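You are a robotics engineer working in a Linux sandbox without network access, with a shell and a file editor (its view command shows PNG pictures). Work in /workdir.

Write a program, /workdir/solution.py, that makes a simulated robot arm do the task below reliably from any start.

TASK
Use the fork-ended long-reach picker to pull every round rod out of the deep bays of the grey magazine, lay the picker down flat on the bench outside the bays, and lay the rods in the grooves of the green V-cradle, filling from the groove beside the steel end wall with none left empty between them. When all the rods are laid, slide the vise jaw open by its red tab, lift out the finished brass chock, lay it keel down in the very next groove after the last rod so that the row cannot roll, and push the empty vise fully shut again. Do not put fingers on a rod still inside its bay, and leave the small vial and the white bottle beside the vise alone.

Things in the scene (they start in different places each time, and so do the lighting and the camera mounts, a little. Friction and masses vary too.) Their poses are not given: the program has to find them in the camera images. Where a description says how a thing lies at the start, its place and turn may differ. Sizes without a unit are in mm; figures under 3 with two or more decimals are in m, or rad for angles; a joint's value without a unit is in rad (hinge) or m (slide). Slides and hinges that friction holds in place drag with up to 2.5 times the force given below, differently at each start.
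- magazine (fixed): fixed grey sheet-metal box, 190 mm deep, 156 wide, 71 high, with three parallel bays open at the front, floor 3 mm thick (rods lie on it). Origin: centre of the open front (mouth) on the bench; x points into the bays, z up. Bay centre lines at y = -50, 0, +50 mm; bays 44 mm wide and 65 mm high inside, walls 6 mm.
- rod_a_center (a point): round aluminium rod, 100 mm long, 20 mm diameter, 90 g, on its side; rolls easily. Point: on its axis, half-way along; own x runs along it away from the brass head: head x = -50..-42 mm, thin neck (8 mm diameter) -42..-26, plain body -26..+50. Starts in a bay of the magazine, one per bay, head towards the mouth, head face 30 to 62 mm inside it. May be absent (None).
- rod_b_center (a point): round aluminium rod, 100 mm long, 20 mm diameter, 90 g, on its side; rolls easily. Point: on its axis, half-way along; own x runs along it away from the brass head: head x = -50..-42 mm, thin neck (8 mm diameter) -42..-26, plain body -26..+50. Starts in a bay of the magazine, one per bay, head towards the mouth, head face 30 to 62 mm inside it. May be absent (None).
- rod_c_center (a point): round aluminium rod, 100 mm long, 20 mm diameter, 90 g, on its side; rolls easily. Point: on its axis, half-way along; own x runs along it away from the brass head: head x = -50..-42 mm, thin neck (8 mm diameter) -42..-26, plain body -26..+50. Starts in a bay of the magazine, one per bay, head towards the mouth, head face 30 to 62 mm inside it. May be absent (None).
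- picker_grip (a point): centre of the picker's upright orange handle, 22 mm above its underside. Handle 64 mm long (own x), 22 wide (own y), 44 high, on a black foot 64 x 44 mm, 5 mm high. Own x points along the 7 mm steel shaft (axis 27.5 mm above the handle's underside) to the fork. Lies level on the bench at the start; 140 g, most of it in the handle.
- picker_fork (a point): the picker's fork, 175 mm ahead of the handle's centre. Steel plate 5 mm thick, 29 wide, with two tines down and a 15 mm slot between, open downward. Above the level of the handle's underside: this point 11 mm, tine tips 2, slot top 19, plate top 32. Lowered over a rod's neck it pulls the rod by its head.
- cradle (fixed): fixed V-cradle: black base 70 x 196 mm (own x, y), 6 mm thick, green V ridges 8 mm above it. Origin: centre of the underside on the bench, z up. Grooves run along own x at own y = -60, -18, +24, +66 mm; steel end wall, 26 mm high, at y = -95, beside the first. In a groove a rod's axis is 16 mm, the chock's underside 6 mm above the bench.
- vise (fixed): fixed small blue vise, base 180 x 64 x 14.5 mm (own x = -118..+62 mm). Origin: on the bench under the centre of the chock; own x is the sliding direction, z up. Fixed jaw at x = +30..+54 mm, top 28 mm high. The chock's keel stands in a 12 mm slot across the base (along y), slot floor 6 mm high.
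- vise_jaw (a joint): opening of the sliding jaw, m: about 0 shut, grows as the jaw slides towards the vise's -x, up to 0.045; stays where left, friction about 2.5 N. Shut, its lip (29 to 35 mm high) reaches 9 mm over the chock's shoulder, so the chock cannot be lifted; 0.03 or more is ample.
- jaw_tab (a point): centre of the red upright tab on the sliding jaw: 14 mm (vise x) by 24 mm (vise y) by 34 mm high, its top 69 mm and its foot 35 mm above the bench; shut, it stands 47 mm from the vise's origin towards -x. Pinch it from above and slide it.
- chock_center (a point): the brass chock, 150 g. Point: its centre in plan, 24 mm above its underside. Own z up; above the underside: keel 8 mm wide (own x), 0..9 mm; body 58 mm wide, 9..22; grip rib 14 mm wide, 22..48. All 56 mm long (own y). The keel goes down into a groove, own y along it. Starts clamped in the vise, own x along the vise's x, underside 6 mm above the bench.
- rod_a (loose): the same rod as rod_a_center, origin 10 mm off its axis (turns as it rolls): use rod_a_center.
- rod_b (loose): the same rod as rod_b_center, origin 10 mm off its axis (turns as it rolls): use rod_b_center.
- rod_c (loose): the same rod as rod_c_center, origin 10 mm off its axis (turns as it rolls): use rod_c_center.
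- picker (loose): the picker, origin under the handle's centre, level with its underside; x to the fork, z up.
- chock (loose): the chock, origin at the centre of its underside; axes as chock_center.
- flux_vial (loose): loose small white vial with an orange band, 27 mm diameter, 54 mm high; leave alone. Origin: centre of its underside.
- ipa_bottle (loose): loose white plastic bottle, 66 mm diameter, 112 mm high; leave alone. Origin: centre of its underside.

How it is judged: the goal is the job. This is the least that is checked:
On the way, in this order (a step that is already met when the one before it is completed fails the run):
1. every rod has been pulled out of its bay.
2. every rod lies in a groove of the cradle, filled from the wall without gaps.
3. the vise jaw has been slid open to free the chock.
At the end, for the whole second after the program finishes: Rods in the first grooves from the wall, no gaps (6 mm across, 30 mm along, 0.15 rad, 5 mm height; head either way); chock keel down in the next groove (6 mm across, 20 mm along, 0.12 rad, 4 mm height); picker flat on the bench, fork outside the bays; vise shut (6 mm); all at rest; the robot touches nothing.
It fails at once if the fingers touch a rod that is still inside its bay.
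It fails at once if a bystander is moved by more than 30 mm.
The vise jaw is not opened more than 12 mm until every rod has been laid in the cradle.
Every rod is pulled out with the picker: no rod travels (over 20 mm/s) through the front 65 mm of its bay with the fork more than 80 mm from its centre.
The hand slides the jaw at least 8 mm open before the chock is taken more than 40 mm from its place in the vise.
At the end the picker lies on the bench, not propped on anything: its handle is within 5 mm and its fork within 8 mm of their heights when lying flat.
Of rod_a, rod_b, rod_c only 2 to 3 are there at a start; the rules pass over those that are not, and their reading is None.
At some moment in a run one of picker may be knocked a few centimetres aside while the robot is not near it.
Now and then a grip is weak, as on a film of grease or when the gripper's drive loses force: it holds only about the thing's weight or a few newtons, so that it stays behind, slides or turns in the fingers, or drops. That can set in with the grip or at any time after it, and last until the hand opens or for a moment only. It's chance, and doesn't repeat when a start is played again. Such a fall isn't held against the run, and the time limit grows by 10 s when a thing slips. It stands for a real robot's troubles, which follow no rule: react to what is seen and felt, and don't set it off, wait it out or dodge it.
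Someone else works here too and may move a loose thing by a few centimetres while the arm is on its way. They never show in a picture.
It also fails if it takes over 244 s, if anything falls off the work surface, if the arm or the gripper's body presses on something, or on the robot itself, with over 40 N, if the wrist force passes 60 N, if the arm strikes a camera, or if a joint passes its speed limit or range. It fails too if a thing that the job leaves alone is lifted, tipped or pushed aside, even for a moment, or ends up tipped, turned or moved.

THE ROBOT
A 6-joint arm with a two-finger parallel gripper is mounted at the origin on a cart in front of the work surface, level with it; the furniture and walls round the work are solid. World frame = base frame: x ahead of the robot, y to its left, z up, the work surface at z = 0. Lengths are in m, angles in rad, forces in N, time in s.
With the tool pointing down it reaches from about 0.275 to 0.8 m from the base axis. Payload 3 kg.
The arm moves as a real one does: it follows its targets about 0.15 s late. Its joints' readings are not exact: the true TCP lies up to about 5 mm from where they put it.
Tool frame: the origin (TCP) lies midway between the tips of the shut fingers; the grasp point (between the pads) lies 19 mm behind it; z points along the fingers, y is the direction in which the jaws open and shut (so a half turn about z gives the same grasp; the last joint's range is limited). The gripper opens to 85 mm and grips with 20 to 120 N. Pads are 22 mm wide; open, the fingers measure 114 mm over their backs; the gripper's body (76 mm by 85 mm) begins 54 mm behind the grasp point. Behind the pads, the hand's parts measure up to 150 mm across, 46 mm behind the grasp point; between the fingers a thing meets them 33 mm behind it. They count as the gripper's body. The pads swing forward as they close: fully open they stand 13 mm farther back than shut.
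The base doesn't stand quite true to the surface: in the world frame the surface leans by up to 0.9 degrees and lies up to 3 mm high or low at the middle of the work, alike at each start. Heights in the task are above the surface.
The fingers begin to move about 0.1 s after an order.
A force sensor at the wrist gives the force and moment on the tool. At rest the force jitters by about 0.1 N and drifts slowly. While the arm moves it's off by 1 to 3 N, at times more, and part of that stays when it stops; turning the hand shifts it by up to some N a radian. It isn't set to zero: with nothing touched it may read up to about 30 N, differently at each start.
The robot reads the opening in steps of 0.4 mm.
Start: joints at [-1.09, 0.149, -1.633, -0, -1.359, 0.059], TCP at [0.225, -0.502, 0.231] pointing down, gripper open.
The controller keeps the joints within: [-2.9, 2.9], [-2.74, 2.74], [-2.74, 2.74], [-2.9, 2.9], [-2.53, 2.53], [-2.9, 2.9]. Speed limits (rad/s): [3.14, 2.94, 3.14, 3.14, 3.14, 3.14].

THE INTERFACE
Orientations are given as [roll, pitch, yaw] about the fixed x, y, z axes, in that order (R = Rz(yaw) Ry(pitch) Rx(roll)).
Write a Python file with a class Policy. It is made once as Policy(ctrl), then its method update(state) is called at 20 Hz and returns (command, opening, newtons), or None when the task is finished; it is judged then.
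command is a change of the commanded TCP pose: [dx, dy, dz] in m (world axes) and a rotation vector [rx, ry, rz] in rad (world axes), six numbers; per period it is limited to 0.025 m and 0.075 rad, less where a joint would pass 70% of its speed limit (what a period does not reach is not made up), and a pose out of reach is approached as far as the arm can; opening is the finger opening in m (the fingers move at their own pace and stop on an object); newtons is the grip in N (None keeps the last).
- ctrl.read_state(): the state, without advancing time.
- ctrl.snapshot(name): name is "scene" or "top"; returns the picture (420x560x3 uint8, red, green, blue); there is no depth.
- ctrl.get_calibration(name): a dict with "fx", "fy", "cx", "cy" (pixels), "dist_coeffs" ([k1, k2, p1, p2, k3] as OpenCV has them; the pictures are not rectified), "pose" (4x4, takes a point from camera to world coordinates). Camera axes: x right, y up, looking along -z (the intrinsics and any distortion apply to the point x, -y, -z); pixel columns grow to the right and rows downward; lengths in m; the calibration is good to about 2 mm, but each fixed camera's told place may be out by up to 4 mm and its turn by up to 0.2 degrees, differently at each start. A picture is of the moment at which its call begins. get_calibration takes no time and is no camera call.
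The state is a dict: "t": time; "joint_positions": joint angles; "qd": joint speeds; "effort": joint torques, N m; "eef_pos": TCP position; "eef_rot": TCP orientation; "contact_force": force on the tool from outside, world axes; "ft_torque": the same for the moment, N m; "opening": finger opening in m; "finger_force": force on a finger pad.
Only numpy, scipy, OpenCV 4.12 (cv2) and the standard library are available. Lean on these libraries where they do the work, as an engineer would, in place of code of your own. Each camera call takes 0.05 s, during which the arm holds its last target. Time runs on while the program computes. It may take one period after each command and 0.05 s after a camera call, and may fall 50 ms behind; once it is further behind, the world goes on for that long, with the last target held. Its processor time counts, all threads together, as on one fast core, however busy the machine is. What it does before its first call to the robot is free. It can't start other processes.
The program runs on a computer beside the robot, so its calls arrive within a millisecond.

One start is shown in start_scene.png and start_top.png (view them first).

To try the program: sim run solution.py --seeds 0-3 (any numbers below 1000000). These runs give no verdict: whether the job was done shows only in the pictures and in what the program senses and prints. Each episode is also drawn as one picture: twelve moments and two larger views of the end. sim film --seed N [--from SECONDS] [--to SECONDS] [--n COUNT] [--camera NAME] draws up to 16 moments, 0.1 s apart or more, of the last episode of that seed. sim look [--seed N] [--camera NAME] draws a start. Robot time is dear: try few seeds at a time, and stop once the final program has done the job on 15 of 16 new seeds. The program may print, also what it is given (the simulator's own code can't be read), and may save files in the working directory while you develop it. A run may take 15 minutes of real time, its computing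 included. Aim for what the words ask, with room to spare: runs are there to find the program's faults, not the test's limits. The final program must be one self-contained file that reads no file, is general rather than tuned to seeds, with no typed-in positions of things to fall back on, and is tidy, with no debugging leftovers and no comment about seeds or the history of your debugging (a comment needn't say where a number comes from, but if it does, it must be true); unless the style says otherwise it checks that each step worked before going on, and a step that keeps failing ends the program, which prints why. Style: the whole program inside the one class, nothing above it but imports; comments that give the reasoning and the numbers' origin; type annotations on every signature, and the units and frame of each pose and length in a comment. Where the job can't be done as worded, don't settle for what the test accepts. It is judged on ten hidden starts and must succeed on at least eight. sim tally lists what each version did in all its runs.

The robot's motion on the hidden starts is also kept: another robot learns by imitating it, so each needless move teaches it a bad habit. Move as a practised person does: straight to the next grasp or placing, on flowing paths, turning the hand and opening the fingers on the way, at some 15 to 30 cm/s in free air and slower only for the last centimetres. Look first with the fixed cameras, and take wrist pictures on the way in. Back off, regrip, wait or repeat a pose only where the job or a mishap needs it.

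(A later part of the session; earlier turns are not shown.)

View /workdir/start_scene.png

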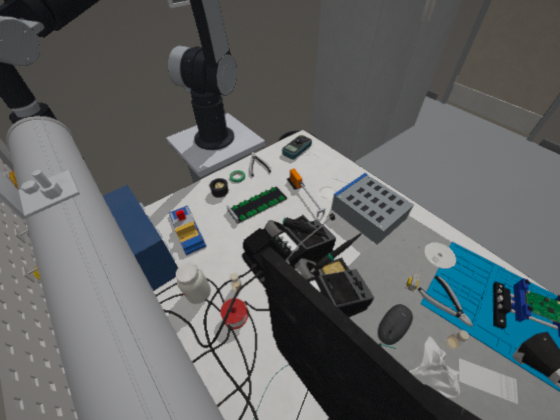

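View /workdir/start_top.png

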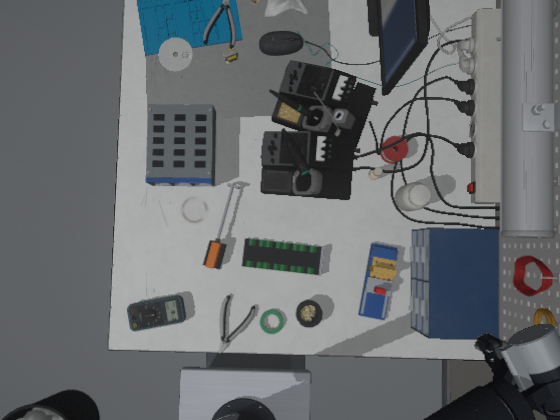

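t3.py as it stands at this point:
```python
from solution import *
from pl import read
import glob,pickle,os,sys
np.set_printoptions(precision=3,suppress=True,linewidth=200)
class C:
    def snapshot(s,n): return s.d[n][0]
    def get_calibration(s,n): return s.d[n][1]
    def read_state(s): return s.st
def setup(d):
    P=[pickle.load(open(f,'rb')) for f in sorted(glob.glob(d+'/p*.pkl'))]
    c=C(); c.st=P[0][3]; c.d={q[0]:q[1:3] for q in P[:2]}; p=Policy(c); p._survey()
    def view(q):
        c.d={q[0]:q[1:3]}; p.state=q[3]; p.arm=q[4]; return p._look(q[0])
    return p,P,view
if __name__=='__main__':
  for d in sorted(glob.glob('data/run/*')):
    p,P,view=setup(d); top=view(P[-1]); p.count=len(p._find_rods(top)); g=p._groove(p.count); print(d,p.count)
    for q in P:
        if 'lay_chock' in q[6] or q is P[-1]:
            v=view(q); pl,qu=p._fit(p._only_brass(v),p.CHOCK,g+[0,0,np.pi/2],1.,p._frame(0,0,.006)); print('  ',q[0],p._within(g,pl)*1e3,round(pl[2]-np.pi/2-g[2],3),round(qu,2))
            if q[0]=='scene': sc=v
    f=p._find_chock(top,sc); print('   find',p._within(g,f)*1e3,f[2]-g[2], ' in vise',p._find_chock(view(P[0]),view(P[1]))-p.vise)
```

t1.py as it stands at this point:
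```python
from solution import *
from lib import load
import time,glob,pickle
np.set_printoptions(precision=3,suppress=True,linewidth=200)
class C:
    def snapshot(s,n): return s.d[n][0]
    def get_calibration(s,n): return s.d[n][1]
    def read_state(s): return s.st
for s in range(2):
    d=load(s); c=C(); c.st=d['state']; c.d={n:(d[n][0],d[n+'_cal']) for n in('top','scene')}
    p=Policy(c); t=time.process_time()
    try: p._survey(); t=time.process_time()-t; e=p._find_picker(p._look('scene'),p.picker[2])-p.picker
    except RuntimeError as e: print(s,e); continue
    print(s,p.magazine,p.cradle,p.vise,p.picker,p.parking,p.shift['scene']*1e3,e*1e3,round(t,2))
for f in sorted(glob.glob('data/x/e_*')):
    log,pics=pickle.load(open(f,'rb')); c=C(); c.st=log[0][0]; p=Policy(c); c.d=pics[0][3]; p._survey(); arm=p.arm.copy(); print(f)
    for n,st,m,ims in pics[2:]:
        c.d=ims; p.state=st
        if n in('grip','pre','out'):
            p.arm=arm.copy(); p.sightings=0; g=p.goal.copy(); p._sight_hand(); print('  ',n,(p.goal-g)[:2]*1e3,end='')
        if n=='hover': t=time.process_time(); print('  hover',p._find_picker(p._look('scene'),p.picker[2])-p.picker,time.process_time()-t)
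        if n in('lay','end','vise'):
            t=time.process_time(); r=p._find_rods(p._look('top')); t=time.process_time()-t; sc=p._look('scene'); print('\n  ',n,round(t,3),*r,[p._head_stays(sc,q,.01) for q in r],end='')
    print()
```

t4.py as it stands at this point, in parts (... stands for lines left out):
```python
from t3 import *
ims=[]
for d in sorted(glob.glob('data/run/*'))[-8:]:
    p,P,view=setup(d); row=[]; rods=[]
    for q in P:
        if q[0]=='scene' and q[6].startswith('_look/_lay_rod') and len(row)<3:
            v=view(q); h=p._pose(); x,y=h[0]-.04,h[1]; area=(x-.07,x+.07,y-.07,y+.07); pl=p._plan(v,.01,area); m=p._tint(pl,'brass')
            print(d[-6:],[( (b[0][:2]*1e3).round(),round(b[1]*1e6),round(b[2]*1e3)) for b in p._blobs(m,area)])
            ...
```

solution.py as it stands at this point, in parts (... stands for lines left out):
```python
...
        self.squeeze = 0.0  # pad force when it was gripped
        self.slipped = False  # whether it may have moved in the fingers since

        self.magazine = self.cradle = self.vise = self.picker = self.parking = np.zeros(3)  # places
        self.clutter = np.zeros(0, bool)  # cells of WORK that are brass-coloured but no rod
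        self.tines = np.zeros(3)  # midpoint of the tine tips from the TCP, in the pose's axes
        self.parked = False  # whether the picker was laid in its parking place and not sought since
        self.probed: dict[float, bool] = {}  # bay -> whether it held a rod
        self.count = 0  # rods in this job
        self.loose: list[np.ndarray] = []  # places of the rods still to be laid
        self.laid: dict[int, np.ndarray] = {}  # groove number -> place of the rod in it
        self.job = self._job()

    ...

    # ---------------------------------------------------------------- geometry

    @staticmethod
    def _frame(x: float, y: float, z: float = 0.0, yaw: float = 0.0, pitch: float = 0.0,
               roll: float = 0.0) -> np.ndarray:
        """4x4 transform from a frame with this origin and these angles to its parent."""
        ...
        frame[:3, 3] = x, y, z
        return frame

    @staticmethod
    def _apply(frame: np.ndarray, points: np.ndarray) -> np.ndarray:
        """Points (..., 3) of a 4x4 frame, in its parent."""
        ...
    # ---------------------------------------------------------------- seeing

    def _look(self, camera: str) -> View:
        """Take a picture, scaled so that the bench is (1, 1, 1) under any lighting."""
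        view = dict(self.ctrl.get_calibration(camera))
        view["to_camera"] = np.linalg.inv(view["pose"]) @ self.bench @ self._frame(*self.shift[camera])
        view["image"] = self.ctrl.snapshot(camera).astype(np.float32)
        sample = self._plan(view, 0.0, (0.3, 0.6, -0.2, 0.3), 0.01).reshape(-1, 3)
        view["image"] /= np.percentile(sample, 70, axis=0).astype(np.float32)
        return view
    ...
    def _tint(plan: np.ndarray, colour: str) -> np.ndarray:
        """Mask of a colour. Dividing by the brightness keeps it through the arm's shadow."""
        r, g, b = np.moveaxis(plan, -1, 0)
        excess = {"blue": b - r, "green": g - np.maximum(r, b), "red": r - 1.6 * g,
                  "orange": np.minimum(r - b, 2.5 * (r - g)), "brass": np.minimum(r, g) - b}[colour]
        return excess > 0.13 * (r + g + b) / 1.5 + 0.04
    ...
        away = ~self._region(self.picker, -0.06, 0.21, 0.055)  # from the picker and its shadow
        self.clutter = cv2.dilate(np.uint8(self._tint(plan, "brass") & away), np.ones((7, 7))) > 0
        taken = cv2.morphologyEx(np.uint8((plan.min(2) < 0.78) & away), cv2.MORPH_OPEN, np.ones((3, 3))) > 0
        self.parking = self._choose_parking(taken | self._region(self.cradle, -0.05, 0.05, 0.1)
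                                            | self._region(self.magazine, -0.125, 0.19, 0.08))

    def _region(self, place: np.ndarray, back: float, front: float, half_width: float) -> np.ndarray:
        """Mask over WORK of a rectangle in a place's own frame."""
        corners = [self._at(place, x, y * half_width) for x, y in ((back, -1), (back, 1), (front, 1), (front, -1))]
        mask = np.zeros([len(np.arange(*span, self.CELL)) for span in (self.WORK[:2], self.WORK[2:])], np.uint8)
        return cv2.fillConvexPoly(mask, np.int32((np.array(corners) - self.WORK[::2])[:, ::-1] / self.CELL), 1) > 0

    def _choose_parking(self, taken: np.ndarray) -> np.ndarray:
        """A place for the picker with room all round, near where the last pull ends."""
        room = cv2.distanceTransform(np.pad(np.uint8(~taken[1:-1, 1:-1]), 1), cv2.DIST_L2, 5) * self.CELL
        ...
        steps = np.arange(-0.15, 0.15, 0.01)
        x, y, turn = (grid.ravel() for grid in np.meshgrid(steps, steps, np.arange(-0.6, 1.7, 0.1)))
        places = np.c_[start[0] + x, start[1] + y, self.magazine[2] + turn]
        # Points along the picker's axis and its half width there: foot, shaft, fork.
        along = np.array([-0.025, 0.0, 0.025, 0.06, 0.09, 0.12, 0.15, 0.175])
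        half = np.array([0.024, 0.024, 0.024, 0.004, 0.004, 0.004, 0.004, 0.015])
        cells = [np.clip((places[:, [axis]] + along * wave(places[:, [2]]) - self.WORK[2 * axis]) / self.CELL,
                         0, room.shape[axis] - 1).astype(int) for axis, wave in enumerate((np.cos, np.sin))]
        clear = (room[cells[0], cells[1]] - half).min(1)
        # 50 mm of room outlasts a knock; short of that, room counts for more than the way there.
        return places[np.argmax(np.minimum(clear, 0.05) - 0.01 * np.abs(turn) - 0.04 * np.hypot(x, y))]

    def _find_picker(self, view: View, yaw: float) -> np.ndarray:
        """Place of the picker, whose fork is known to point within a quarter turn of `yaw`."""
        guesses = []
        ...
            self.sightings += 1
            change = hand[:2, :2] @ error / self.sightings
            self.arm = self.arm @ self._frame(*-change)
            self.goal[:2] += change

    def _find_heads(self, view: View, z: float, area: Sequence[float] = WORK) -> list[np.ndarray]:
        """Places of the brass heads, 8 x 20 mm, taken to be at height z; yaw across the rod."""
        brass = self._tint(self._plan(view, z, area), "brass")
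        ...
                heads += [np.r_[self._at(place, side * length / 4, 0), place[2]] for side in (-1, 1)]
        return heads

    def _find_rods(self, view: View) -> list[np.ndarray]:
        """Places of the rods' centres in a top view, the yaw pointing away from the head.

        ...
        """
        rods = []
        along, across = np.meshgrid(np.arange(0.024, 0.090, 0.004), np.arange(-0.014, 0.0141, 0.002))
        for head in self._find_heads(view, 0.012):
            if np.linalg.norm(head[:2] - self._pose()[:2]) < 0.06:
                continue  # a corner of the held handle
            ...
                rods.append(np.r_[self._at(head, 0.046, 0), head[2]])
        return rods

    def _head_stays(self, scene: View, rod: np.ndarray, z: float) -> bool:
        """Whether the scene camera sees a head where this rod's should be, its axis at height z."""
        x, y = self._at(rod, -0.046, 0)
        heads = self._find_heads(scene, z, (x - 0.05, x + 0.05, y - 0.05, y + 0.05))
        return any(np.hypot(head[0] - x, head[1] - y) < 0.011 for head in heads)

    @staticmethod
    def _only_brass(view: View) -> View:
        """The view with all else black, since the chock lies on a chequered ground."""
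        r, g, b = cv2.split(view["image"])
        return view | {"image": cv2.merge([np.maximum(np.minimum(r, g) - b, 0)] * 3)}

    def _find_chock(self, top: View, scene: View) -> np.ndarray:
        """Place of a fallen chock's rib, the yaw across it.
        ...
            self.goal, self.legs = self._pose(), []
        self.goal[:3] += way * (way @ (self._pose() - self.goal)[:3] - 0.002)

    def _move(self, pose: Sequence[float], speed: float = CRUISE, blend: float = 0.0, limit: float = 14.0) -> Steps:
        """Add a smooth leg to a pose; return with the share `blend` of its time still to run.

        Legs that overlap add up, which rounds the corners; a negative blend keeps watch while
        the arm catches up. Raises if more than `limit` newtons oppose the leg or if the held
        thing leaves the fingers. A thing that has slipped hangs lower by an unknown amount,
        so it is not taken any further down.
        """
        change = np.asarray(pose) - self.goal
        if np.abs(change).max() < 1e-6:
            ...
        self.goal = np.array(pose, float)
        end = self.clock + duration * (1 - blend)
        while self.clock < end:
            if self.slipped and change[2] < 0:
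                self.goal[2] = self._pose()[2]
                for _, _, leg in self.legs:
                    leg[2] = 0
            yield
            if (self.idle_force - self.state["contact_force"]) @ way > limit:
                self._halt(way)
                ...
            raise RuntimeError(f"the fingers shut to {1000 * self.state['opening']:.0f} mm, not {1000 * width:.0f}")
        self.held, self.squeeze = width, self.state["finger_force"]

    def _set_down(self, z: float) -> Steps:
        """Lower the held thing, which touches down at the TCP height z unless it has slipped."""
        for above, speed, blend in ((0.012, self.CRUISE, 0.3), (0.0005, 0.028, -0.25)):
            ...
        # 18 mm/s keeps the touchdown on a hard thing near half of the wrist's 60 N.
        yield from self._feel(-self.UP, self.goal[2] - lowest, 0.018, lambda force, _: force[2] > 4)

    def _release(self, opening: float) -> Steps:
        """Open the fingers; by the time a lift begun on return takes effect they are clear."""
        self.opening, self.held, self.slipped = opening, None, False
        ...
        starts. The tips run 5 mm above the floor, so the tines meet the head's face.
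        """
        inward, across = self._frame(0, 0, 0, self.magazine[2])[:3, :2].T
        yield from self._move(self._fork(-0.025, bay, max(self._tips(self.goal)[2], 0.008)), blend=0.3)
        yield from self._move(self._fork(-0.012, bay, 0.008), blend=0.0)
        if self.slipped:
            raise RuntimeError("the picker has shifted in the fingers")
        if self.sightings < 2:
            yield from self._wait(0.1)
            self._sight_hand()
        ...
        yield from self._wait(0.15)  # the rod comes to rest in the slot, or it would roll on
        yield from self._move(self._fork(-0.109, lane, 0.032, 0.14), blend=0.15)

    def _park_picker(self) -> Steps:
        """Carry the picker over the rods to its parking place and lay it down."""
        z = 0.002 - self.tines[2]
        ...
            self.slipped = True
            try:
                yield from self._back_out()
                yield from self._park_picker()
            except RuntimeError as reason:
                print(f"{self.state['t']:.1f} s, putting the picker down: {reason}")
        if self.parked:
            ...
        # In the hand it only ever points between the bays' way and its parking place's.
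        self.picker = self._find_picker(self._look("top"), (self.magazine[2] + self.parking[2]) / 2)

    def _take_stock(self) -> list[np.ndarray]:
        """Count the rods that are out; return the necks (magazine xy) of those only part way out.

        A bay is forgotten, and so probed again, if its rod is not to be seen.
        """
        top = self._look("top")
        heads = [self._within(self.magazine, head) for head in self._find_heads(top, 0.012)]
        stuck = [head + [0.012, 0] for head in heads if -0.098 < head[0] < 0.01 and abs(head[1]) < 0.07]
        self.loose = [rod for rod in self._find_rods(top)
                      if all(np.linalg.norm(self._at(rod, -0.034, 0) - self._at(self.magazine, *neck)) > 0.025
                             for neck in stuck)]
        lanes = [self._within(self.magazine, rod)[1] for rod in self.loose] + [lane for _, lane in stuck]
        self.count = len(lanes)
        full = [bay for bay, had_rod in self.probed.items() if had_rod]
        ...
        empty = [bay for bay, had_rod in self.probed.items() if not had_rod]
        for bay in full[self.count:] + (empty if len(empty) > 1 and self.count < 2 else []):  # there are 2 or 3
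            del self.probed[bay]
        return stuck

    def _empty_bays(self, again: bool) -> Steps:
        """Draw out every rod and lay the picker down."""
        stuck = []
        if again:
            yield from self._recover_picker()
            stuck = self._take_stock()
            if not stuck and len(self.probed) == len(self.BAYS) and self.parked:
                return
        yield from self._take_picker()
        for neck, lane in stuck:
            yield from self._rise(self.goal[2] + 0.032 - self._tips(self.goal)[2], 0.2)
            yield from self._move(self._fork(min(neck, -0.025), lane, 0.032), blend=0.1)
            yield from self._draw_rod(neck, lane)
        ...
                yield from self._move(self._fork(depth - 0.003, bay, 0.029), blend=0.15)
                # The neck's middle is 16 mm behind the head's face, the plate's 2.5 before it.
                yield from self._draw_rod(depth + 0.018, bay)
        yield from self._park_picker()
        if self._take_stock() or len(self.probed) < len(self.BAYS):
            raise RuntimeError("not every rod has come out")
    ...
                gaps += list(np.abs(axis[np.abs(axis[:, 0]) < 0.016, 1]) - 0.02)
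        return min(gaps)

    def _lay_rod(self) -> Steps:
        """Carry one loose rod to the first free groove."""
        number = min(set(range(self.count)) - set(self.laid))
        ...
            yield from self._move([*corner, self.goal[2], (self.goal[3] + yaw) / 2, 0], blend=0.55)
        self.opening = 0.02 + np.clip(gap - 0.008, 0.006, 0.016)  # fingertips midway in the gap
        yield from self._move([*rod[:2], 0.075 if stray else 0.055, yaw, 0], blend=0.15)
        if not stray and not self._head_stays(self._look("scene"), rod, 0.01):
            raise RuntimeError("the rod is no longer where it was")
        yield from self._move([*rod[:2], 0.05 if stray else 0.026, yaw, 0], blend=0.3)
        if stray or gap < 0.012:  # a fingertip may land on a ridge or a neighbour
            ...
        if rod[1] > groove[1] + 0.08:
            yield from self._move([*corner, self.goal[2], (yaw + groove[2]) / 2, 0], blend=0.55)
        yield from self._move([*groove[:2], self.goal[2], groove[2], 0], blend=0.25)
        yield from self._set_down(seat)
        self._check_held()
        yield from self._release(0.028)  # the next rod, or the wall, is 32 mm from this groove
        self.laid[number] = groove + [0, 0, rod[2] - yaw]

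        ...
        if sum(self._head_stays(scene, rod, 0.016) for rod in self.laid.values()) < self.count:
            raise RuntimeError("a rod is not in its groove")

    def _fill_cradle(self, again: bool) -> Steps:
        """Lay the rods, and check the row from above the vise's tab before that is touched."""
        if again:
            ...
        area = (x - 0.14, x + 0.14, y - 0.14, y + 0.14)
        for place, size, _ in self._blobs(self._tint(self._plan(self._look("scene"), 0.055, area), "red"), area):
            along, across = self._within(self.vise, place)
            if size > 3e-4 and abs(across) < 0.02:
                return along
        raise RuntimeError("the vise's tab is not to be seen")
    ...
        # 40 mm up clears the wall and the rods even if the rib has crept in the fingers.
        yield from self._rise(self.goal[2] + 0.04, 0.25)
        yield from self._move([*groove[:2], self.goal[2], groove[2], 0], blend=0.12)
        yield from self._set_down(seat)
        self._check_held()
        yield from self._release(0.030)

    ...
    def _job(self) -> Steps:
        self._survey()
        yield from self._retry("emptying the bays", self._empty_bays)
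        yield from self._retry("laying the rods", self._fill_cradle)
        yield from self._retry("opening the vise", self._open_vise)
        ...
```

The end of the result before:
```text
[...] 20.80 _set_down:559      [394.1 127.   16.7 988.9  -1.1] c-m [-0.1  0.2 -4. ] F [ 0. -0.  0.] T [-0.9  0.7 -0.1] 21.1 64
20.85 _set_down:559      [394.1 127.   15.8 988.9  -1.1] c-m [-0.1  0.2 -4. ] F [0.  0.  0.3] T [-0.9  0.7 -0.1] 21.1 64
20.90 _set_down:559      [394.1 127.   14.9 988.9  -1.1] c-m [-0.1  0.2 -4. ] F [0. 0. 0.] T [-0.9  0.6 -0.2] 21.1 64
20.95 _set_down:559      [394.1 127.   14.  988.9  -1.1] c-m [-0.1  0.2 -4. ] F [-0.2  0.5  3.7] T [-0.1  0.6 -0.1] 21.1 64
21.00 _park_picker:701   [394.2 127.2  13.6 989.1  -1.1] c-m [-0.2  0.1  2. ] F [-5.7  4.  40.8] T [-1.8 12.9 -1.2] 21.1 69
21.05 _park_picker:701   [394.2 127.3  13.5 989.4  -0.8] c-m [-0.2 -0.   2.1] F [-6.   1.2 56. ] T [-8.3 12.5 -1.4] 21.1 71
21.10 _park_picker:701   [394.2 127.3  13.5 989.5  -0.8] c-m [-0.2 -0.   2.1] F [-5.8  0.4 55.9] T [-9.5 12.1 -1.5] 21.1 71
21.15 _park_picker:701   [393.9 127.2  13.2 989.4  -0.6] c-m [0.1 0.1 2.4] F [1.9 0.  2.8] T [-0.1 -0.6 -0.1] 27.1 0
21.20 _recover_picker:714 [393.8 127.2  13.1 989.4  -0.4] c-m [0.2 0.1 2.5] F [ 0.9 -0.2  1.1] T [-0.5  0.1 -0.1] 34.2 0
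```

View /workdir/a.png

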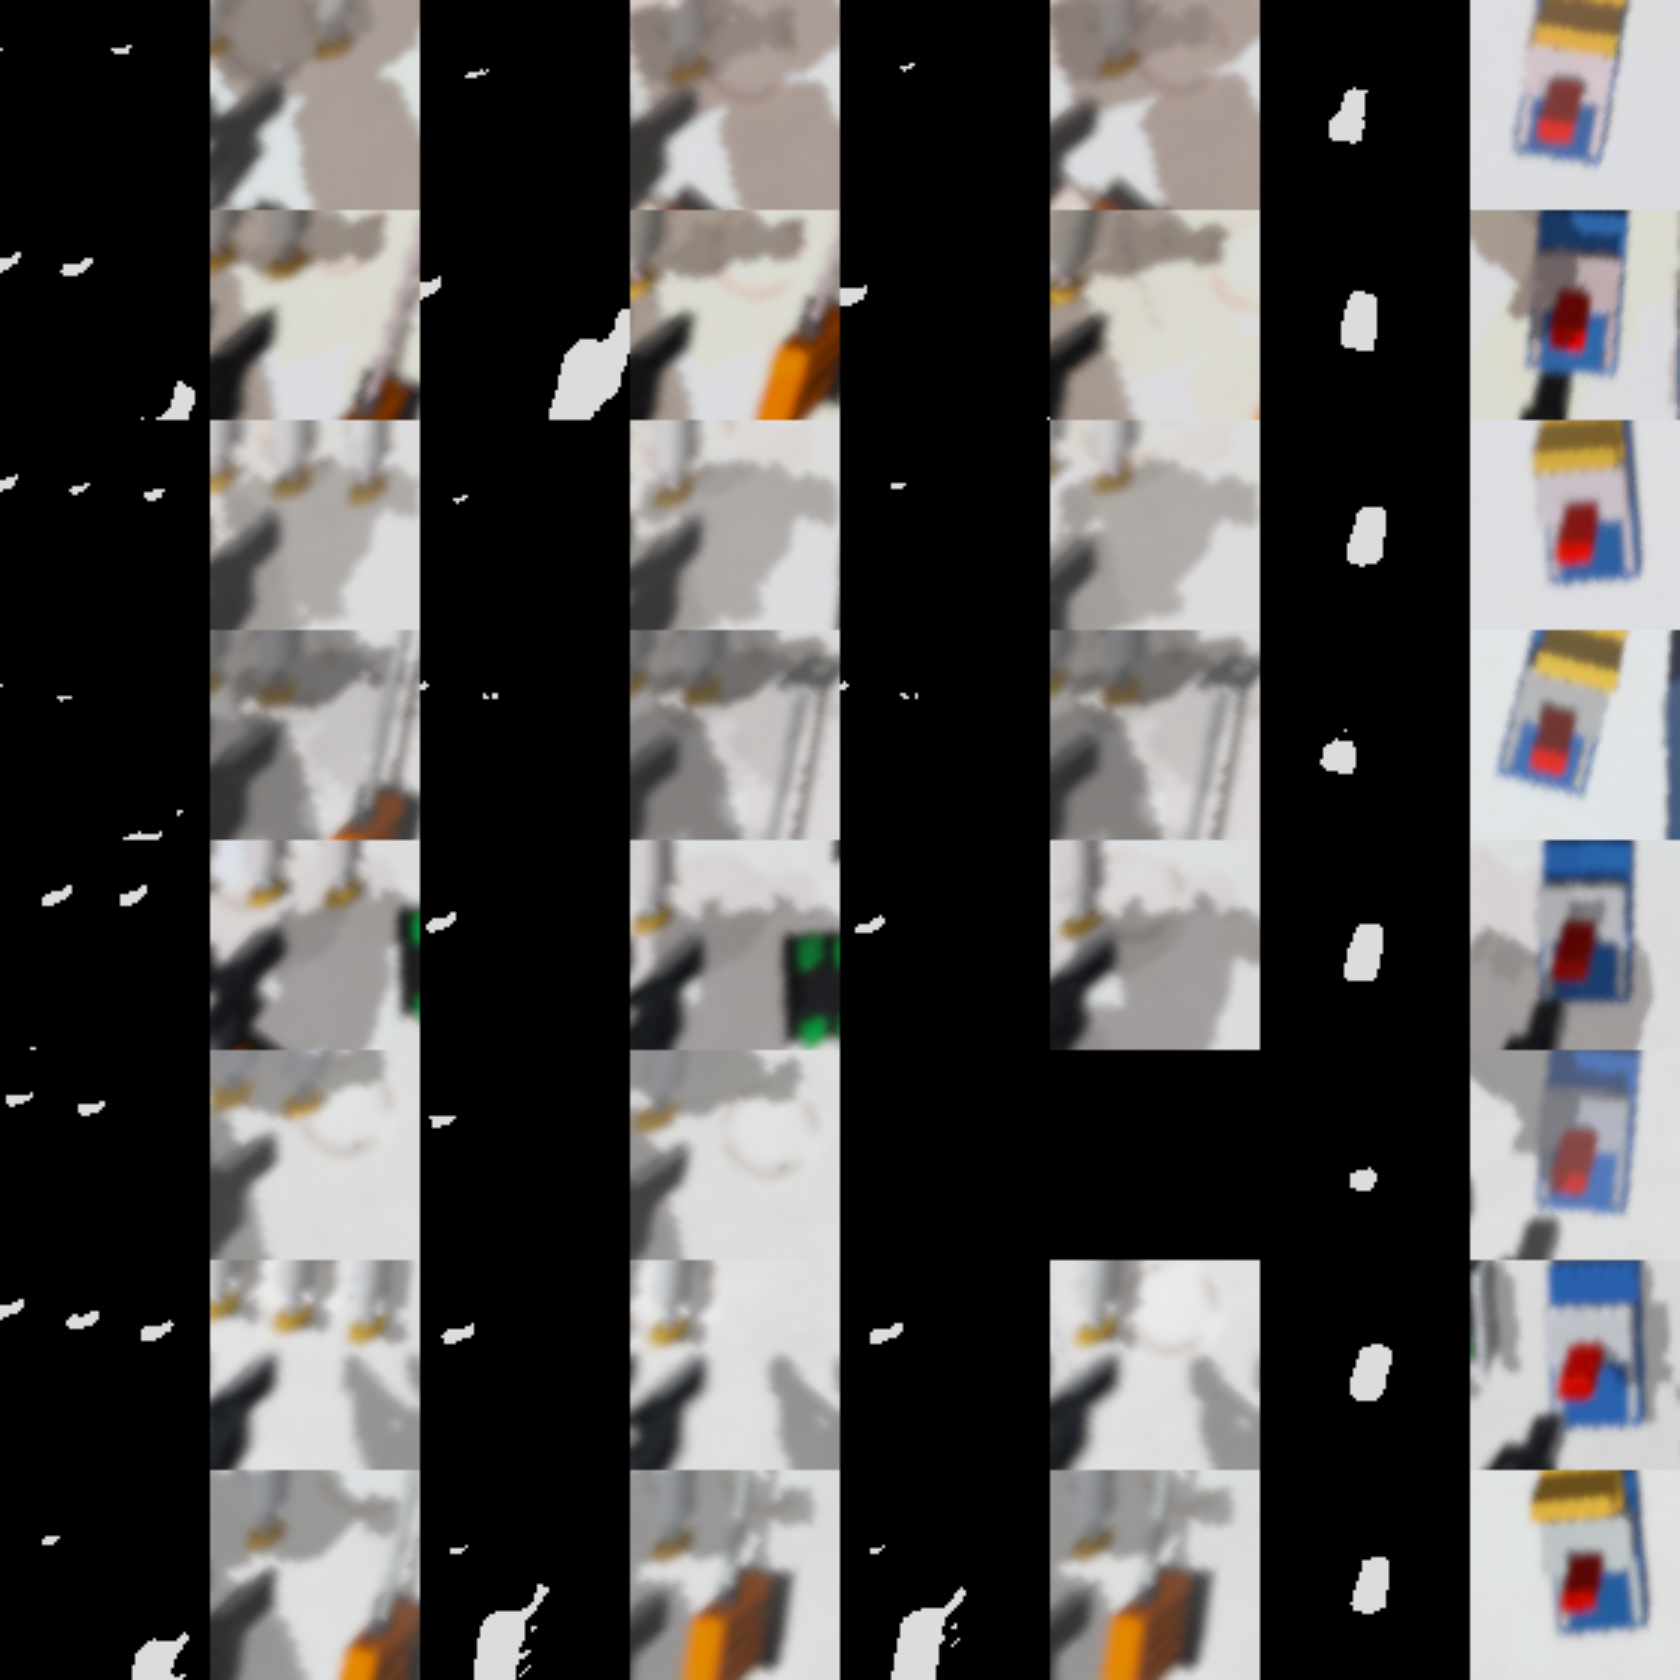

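```bash
cd /workdir; python3 - <<'E'
s=open('solution.py').read()
def rep(a,b):
    global s
    assert s.count(a)==1,(s.count(a),a)
    s=s.replace(a,b)
def block(a,b,new):
    global s
    i=s.index(a); j=s.index(b,i); s=s[:i]+new+s[j:]
rep('''"""Take a picture, scaled so that the bench is (1, 1, 1) under any lighting."""''','''"""Take a picture, scaled so that black is 0 and the bench 1 under any light and haze."""''')
rep('''        sample = self._plan(view, 0.0, (0.3''','''        view["image"] -= np.float32(np.percentile(view["image"][::6, ::6], 1))
        sample = self._plan(view, 0.0, (0.3''')
rep('"red": r - 1.6 * g,','"red": r - 2 * g,')
block('    def _find_heads(','    def _find_rods','''    def _find_heads(self, top: View) -> list[np.ndarray]:
        """Places of the rods' brass heads, 8 x 20 mm, in a top view; the yaw across the rod."""
        heads = []
        for place, area, length in self._blobs(self._tint(self._plan(top, 0.012), "brass") & ~self.clutter):
            if 5e-5 < area < 5e-4 and length < 0.036:
                heads.append(place)
            elif 0.036 <= length < 0.06 and area < 0.016 * length:  # two rods side by side
                heads += [np.r_[self._at(place, side * length / 4, 0), place[2]] for side in (-1, 1)]
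        return heads

''')
s=s.replace("self._find_heads(view, 0.012)","self._find_heads(view)").replace("self._find_heads(top, 0.012)","self._find_heads(top)")
block('    def _head_stays(','    @staticmethod\n    def _only_brass','''    def _head_stays(self, scene: View, rod: np.ndarray, z: float) -> bool:
        """Whether the scene camera sees a head where this rod's should be, its axis at height z.

        The head is small and may lie in the hand's shadow, so it is only asked to be yellower
        than its surroundings.
        """
        head = self._frame(*self._at(rod, -0.046, 0), 0, rod[2])
        r, g, b = cv2.split(self._plan(scene, z, (-0.024, 0.025, -0.024, 0.025), self.CELL, head))
        yellow = cv2.blur((np.minimum(r, g) - b) / (r + g + b + 0.5), (2, 5))
        return yellow[8:17, 9:16].max() - np.median(yellow) > 0.035  # within 8 mm along, 6 across

''')
# slipping
rep('''    def _move(self, pose: Sequence[float], speed: float = CRUISE, blend: float = 0.0, limit: float = 14.0) -> Steps:''',
'''    def _move(self, pose: Sequence[float], speed: float = CRUISE, blend: float = 0.0, limit: float = 14.0,
              wary: bool = False) -> Steps:''')
rep('''        so it is not taken any further down.
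''','''        so a `wary` leg then stops going down and returns.
''')
rep('''            if self.slipped and change[2] < 0:
                self.goal[2] = self._pose()[2]
                for _, _, leg in self.legs:
                    leg[2] = 0
''','''            if wary and self.slipped:
                self.goal[2] = self._pose()[2]
                for _, _, leg in self.legs:
                    leg[2] = 0
                return
''')
block('    def _set_down(','    def _release(','''    def _set_down(self, z: float, hang: float) -> Steps:
        """Lower the held thing, which touches down at the TCP height z.

        If it has slipped it may touch up to `hang` sooner, and that stretch is done by feel.
        """
        if self.slipped:
            yield from self._move([*self.goal[:2], min(z + hang, self.goal[2]), *self.goal[3:]], 0.08, 0.0, 6.0)
        for above, speed, blend in ((0.012, self.CRUISE, 0.3), (0.0005, 0.028, -0.25)):
            if not self.slipped:
                yield from self._move([*self.goal[:2], z + above, *self.goal[3:]], speed, blend, 6.0, wary=True)
        if self.slipped:
            yield from self._touch_down(z - 0.003)
        self._check_held()

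    def _touch_down(self, lowest: float) -> Steps:
        """Creep down until something bears, at most to the TCP height `lowest`."""
        yield from self._wait(max((start + duration - self.clock for start, duration, _ in self.legs), default=0.0))
        # The arm's lag presses on for a while: a hard stop takes 3 N for each mm/s, of 60 allowed.
        yield from self._feel(-self.UP, self.goal[2] - lowest, 0.01, lambda force, _: force[2] > 3)

''')
rep('''        yield from self._set_down(seat)
        self._check_held()
        yield from self._release(0.028)''','''        yield from self._set_down(seat, 0.014)
        yield from self._release(0.028)''')
rep('''        yield from self._set_down(seat)
        self._check_held()
''','''        yield from self._set_down(seat, 0.024)
''')
rep('''        yield from self._move(self._fork(-0.025, bay, max(self._tips(self.goal)[2], 0.008)), blend=0.3)
        yield from self._move(self._fork(-0.012, bay, 0.008), blend=0.0)
        if self.slipped:
            raise RuntimeError("the picker has shifted in the fingers")
''','''        for x, z, blend in ((-0.025, max(self._tips(self.goal)[2], 0.008), 0.3), (-0.012, 0.008, 0.0)):
            if not self.slipped:
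                yield from self._move(self._fork(x, bay, z), blend=blend, wary=True)
        if self.slipped:
            raise RuntimeError("the picker has shifted in the fingers")
''')
rep('''            self.goal[:2] += change
''','''            self.goal[:2] += change
            self.tines[0] -= error[0] / self.sightings  # the handle was where the camera saw it
''')
# parking
block('''        self.parking = self._choose_parking(''','''    def _region''','''        self.taken = taken | self._region(self.cradle, -0.04, 0.04, 0.1) | self._region(self.magazine, 0, 0.19, 0.08)

''')
block('    def _choose_parking(','        # Points along the picker','''    def _choose_parking(self, near: np.ndarray, wanted: float) -> np.ndarray:
        """A place for the picker close to the place `near`, with `wanted` of room all round if possible."""
        taken = self.taken.copy()
        for bay in (bay for bay, had_rod in self.probed.items() if had_rod):
            taken |= self._region(np.r_[self._at(self.magazine, 0, bay), self.magazine[2]], -0.125, 0, 0.02)
        room = cv2.distanceTransform(np.pad(np.uint8(~taken[1:-1, 1:-1]), 1), cv2.DIST_L2, 5) * self.CELL
        steps = np.arange(-0.15, 0.151, 0.015)
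        x, y, turn = (grid.ravel() for grid in np.meshgrid(steps, steps, np.arange(-0.6, 1.51, 0.1)))
        places = np.c_[near[0] + x, near[1] + y, self.magazine[2] + turn]
''')
block('        # 50 mm of room outlasts','    def _find_picker','''        effort = 0.01 * np.abs(places[:, 2] - near[2]) + 0.04 * np.hypot(x, y)  # counts for less than room
        return places[np.argmax(np.minimum(clear, wanted) - effort)]

''')
rep("self.picker = self.parking = np.zeros(3)","self.picker = np.zeros(3)")
rep('''        self.tines = np.zeros(3)''','''        self.taken = np.zeros(0, bool)  # cells of WORK that are not bare bench
        self.tines = np.zeros(3)''')
rep('''        self.parked = False  # whether the picker was laid in its parking place and not sought since
''','''        self.parked = False  # whether the picker lies where the hand has just laid it
        self.stuck: list[np.ndarray] = []  # necks of rods left part way out, magazine xy
''')
block('    def _park_picker(','    def _take_stock','''    def _park_picker(self, room: float) -> Steps:
        """Lay the picker down at the nearest place with this much room round it."""
        hand, z = self.goal[[0, 1, 3]], 0.002 - self.tines[2]
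        place = self._choose_parking(np.r_[self._at(hand, self.tines[0] - 0.175, 0), hand[2]], room)
        over = np.r_[self._at(place, 0.175 - self.tines[0], 0), place[2]]
        if np.linalg.norm(over[:2] - hand[:2]) + 0.175 * abs(over[2] - hand[2]) > 0.04:  # over the rods
            yield from self._rise(self.goal[2] + 0.04 - self._tips(self.goal)[2], 0.7)
        yield from self._move([*over[:2], self.goal[2], over[2], 0], blend=0.2)
        yield from self._set_down(z, 0.035)
        yield from self._release(0.045)
        self.picker, self.parked = place, True

    def _recover_picker(self) -> Steps:
        """After a mishap: get the picker out of the bays and out of the hand, to be gripped afresh."""
        if self.held is not None:
            self.slipped = True
            try:
                yield from self._back_out()
                yield from self._park_picker(0.012)
            except RuntimeError as reason:
                print(f"{self.state['t']:.1f} s, putting the picker down: {reason}")
        if self.parked:
            yield from self._rise(0.085, 0.2)
            return
        yield from self._let_go()
        yield from self._stand_back()
        # In the hand it is turned no more than -0.6 to +1.5 rad from the bays' way.
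        self.picker = self._find_picker(self._look("top"), self.magazine[2] + 0.45)

''')
rep('''    def _take_stock(self) -> list[np.ndarray]:
        """Count the rods that are out; return the necks (magazine xy) of those only part way out.
''','''    def _take_stock(self) -> None:
        """Find the rods that are out of their bays, wholly or in part.
''')
rep("        stuck = [head + [0.012","        self.stuck = [head + [0.012")
rep("                             for neck in stuck)]","                             for neck in self.stuck)]")
rep("[lane for _, lane in stuck]","[lane for _, lane in self.stuck]")
rep("        return stuck\n","")
block('        stuck = []\n        if again:','            yield from self._rise(self.goal[2] + 0.032','''        if again:
            yield from self._recover_picker()
        yield from self._take_picker()
        while self.stuck:
            neck, lane = self.stuck.pop()
''')
rep('''        yield from self._park_picker()
        if self._take_stock() or len''','''        yield from self._park_picker(0.05)  # enough room to outlast a knock
        self._take_stock()
        if self.stuck or len''')
# the top camera outranks the scene camera
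rep("    def _lay_rod(self) -> Steps:","    def _lay_rod(self) -> Steps:")
rep('''        if not stray and not self._head_stays(self._look("scene"), rod, 0.01):
            raise''','''        # Someone may have moved it. If the top camera overrules this doubt, it is not raised again.
        doubted = np.linalg.norm(rod[:2] - self.doubt) < 0.004
        if not stray and not doubted and not self._head_stays(self._look("scene"), rod, 0.01):
            self.doubt = rod[:2]
            raise''')
rep("        self.laid: dict","        self.doubt = np.zeros(2)  # xy of the last rod that the scene camera missed\n        self.laid: dict")
rep("            if size > 3e-4 and abs(across) < 0.02:","            if size > 1.5e-4 and abs(across) < 0.02:")
open('solution.py','w').write(s)
E
cat > t4.py <<'E'
from t3 import *
def val(p,scene,rod,z):
    head=p._frame(*p._at(rod,-0.046,0),0,rod[2]); r,g,b=cv2.split(p._plan(scene,z,(-0.024,0.025,-0.024,0.025),p.CELL,head))
    y=cv2.blur((np.minimum(r,g)-b)/(r+g+b+.5),(2,5)); return round(float(y[8:17,9:16].max()-np.median(y)),3)
for d in sorted(glob.glob('data/run/*')):
    p,P,view=setup(d); rods=[]; pos=[];neg=[];row=[];tab=[];sg=[];cnt=[]
    for q in P[2:]:
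        v=view(q)
        if 'sight' in q[6]:
            p.sightings=0; g=p.goal.copy(); p._sight_hand(); sg.append((p.goal-g)[:2]*1e3)
        elif q[0]=='top':
            rods=p._find_rods(v) or rods; cnt.append(len(rods))
        elif q[6].startswith('_look/_lay_rod'):
            h=p._pose(); r=min(rods,key=lambda r:np.linalg.norm(r[:2]-h[:2])); pos.append(val(p,v,r,.01)); neg.append(max(val(p,v,r+e,.01) for e in([0,.022,0],[0,-.022,0],[.02,0,0],[-.02,0,0])))
        elif 'fill_cradle' in q[6] or 'lay_chock' in q[6]: row+=[val(p,v,p._groove(k),.016) for k in range(3)]
        elif 'find_tab' in q[6]:
            try: tab.append(round(p._find_tab()*1e3,1))
            except RuntimeError: tab.append(None)
    print(d[-6:],'pos',pos,'neg',neg,'\n     row',row,tab[:1],cnt,np.round(sg,1).tolist())
E
OMP_NUM_THREADS=1 python3 t4.py; sed -i 's/range(2)/range(20)/; s/p.parking,//; /^for f in sorted/,$d' t1.py;  OMP_NUM_THREADS=1 python3 t1.py; OMP_NUM_THREADS=1 python3 t3.py 2>&1 | head -40
```

```text
484396 pos [0.119, 0.115, 0.106] neg [0.039, 0.046, 0.037] 
     row [0.134, 0.134, 0.122, 0.135, 0.135, 0.12] [np.float64(-44.2)] [3, 2, 2, 3] [[1.0, -4.6], [-0.4, 1.5]]
856100 pos [0.116, 0.12] neg [0.054, 0.056] 
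     row [0.13, 0.122, 0.005, 0.13, 0.129, 0.091] [np.float64(-44.9)] [0, 2, 1, 2, 2, 2] [[-3.2, 6.2], [-0.0, 0.5], [-1.1, 0.0]]
006553 pos [0.139, 0.143] neg [0.078, 0.083] 
     row [0.138, 0.144, 0.002, 0.142, 0.145, 0.081] [np.float64(-45.7)] [2, 1, 2, 2, 2] [[2.1, 1.4], [1.1, 0.9]]
884685 pos [0.087, 0.093, 0.085] neg [0.052, 0.061, 0.066] 
     row [0.107, 0.117, 0.122, 0.106, 0.118, 0.117] [np.float64(-54.0)] [3, 2, 2, 3] [[-4.5, 1.4], [1.5, 0.3]]
719143 pos [0.091, 0.087, 0.083, 0.083, 0.083, 0.083] neg [0.033, 0.038, 0.035, 0.036, 0.034, 0.036] 
     row [] [] [0, 1, 2, 1, 2, 2, 2, 2] [[-1.0, -1.0], [-1.4, -0.3], [-0.7, -0.1]]
686363 pos [0.098, 0.146, 0.151] neg [0.046, 0.096, 0.103] 
     row [0.13, 0.134, 0.147, 0.131, 0.137, 0.147] [np.float64(-45.9)] [3, 2, 2, 3] [[-0.4, 0.9], [1.1, 0.9]]
611705 pos [0.078, 0.074, 0.074, 0.072, 0.074, 0.074] neg [0.035, 0.041, 0.04, 0.043, 0.038, 0.039] 
     row [] [] [3, 2, 3, 3, 3, 3] [[-0.4, -1.4], [0.7, 2.0]]
451119 pos [0.083, 0.082, 0.081, 0.08, 0.077] neg [0.022, 0.025, 0.024, 0.023, 0.024] 
     row [] [] [3, 3, 3, 3, 3] [[0.7, -0.8], [1.2, 1.9]]
105232 pos [0.128, 0.128, 0.119] neg [0.058, 0.054, 0.068] 
     row [0.132, 0.127, 0.135, 0.133, 0.128, 0.135] [np.float64(-46.6)] [3, 2, 2, 3] [[0.0, 0.0], [4.5, 2.9], [0.0, 0.0]]
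747479 pos [0.112, 0.106] neg [0.046, 0.065] 
     row [0.109, 0.105, 0.001, 0.106, 0.104, 0.042] [np.float64(-58.3)] [2, 1] [[0.9, 1.9], [0.7, 1.4]]
989668 pos [0.141, 0.146, 0.133] neg [0.059, 0.059, 0.064] 
     row [0.152, 0.155, 0.15, 0.153, 0.152, 0.152] [np.float64(-46.9)] [3, 2, 2, 3] [[0.0, 0.0], [-6.6, -0.6], [0.6, 0.4]]
258628 pos [0.091, 0.082, 0.081, 0.082, 0.082] neg [0.047, 0.04, 0.039, 0.039, 0.039] 
     row [] [] [2, 2, 2, 2, 2] [[-0.6, 3.1], [1.7, 1.8]]
0 [ 0.631  0.149 -0.151] [ 0.422 -0.128  0.118] [ 0.445 -0.324 -0.075] [0.427 0.101 0.353] [-8.323  3.848] [ 0.283  2.473 -6.121] 1.65
1 [0.626 0.132 0.018] [ 0.428 -0.04   0.01 ] [ 0.476 -0.235  0.121] [ 0.412  0.12  -0.048] [ 5.89  -6.626] [  0.73   -0.085 -34.609] 1.49
2 [ 0.623  0.118 -0.135] [ 0.467 -0.06  -0.006] [ 0.453 -0.229  0.052] [0.43  0.115 0.404] [-2.325 -0.313] [  0.854   0.82  -21.43 ] 1.31
3 [ 0.651  0.108 -0.045] [ 0.448 -0.107 -0.005] [ 0.455 -0.277 -0.034] [ 0.435  0.069 -0.084] [2.403 0.498] [  1.658  -0.962 -33.034] 1.15
4 [ 0.643  0.201 -0.102] [ 0.449 -0.077 -0.067] [ 0.461 -0.326 -0.083] [0.42  0.17  0.363] [ 2.529 -2.039] [  0.683   0.931 -29.359] 1.18
5 [ 0.66   0.144 -0.14 ] [ 0.474 -0.091 -0.003] [ 0.463 -0.275  0.102] [0.403 0.193 0.255] [ 0.274 -2.076] [ -2.329   1.526 -18.177] 1.21
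6 [ 0.626  0.126 -0.081] [ 0.436 -0.066 -0.092] [ 0.438 -0.297  0.063] [ 0.4    0.133 -0.267] [0.155 1.205] [ 0.188 -0.476 -0.244] 1.09
7 [ 0.655  0.135 -0.011] [ 0.433 -0.069 -0.026] [ 0.403 -0.299 -0.172] [0.425 0.087 0.005] [ 5.756 -0.718] [  0.9    -1.484 -45.787] 1.25
8 [ 0.65   0.172 -0.109] [ 0.415 -0.123  0.103] [ 0.415 -0.328 -0.264] [ 0.436  0.096 -0.379] [-2.224  0.061] [  0.597  -0.416 -17.044] 1.38
9 [ 0.654  0.117 -0.014] [ 0.484 -0.062  0.048] [ 0.466 -0.279 -0.019] [0.448 0.085 0.097] [-7.565  0.776] [  1.242   0.163 -42.062] 1.37
10 [ 0.668  0.146 -0.126] [ 0.457 -0.06  -0.053] [ 0.416 -0.265 -0.072] [ 0.419  0.155 -0.198] [-0.824  2.287] [ -0.854   1.172 -52.074] 1.31
11 [ 0.627  0.112 -0.146] [ 0.425 -0.099  0.072] [ 0.471 -0.266  0.056] [ 0.442  0.062 -0.021] [ 1.668 -0.704] [  0.6     0.423 -18.422] 1.49
12 [ 0.626  0.234 -0.122] [ 0.458 -0.058  0.035] [ 0.471 -0.281  0.092] [0.432 0.184 0.506] [ 2.812 -5.24 ] [ 1.801  0.03  -2.035] 1.59
13 [ 0.664  0.147 -0.106] [ 0.435 -0.04   0.021] [ 0.467 -0.234  0.001] [ 0.436  0.126 -0.11 ] [-3.131  0.455] [  0.515   0.254 -54.437] 1.21
14 [0.665 0.108 0.006] [ 0.436 -0.06  -0.08 ] [ 0.434 -0.243  0.186] [0.409 0.124 0.003] [ 0.998 -3.584] [ -1.694   0.194 -38.591] 1.22
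15 [ 0.674  0.093 -0.086] [ 0.445 -0.061 -0.024] [ 0.427 -0.238  0.01 ] [0.452 0.148 0.08 ] [ 3.968 -1.129] [  0.753   0.683 -46.347] 1.36
16 [ 0.653  0.203 -0.142] [ 0.426 -0.081  0.022] [ 0.405 -0.291 -0.059] [0.429 0.175 0.166] [ 1.849 -3.051] [  1.839   0.644 -17.603] 1.28
17 [ 0.629  0.152 -0.087] [ 0.498 -0.062  0.064] [ 0.443 -0.237  0.071] [ 0.423  0.219 -0.09 ] [6.159 5.017] [  1.586  -0.014 -12.162] 1.35
18 [ 0.645  0.155 -0.136] [ 0.47  -0.092 -0.028] [ 0.439 -0.29  -0.076] [0.429 0.057 0.207] [ 2.745 -5.579] [  1.342   0.239 -27.195] 1.51
19 [ 0.61   0.194 -0.139] [ 0.451 -0.122 -0.006] [ 0.444 -0.291  0.009] [0.415 0.112 0.183] [-5.369 -6.055] [  0.65    0.329 -20.631] 1.11
data/run/1799220025138484396 3
   scene [-1.88   1.323] 0.025 0.94
   top [-2.71   0.157] -0.011 0.92
   find [-2.876  0.119] 1.5755626478305103  in vise [0.003 0.001 3.146]
data/run/1799220025228856100 2
   scene [0.244 1.527] 0.001 0.95
   top [-1.471 -0.732] -0.011 0.89
   top [-1.538 -0.693] -0.003 0.89
   top [-1.531 -0.667] -0.004 0.89
   find [-1.491 -0.579] 1.5609208643487809  in vise [0.003 0.001 0.007]
data/run/1799220025529006553 2
   scene [-1.879  0.297] -0.011 0.89
   top [-2.476 -0.557] -0.005 0.84
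   top [-2.511 -0.539] -0.009 0.84
   top [-2.734 -0.624] -0.005 0.84
   find [-2.663 -0.63 ] 1.5716520613002853  in vise [0.004 0.001 3.107]
data/run/1799220025824884685 3
   scene [-1.905  0.463] -0.004 0.96
   top [-2.148 -0.059] -0.005 0.93
   find [-2.165 -0.058] 1.5645797762276574  in vise [ 0.002  0.003 -0.018]
data/run/1799220808674719143 3
   scene [-0.066 -1.1  ] -0.049 0.03
   find [ -23.936 -296.662] 2.9778579419710756  in vise [ 0.003 -0.002  3.154]
data/run/1799220808854686363 3
   scene [-1.536 -0.575] -0.002 0.95
   top [-2.054 -1.016] 0.009 0.93
   find [-2.013 -1.06 ] 1.5798905541145658  in vise [ 0.004 -0.001  3.179]
Traceback (most recent call last):
  File "/workdir/t3.py", line 17, in <module>
    p,P,view=setup(d); top=view(P[-1]); p.count=len(p._find_rods(top)); g=p._groove(p.count); print(d,p.count)
                                                                          ~~~~~~~~~^^^^^^^^^
  File "/workdir/solution.py", line 786, in _groove
    return np.r_[self._at(self.cradle, 0, self.GROOVES[number]), self.cradle[2]]
                                          ~~~~~~~~~~~~^^^^^^^^
IndexError: tuple index out of range
```

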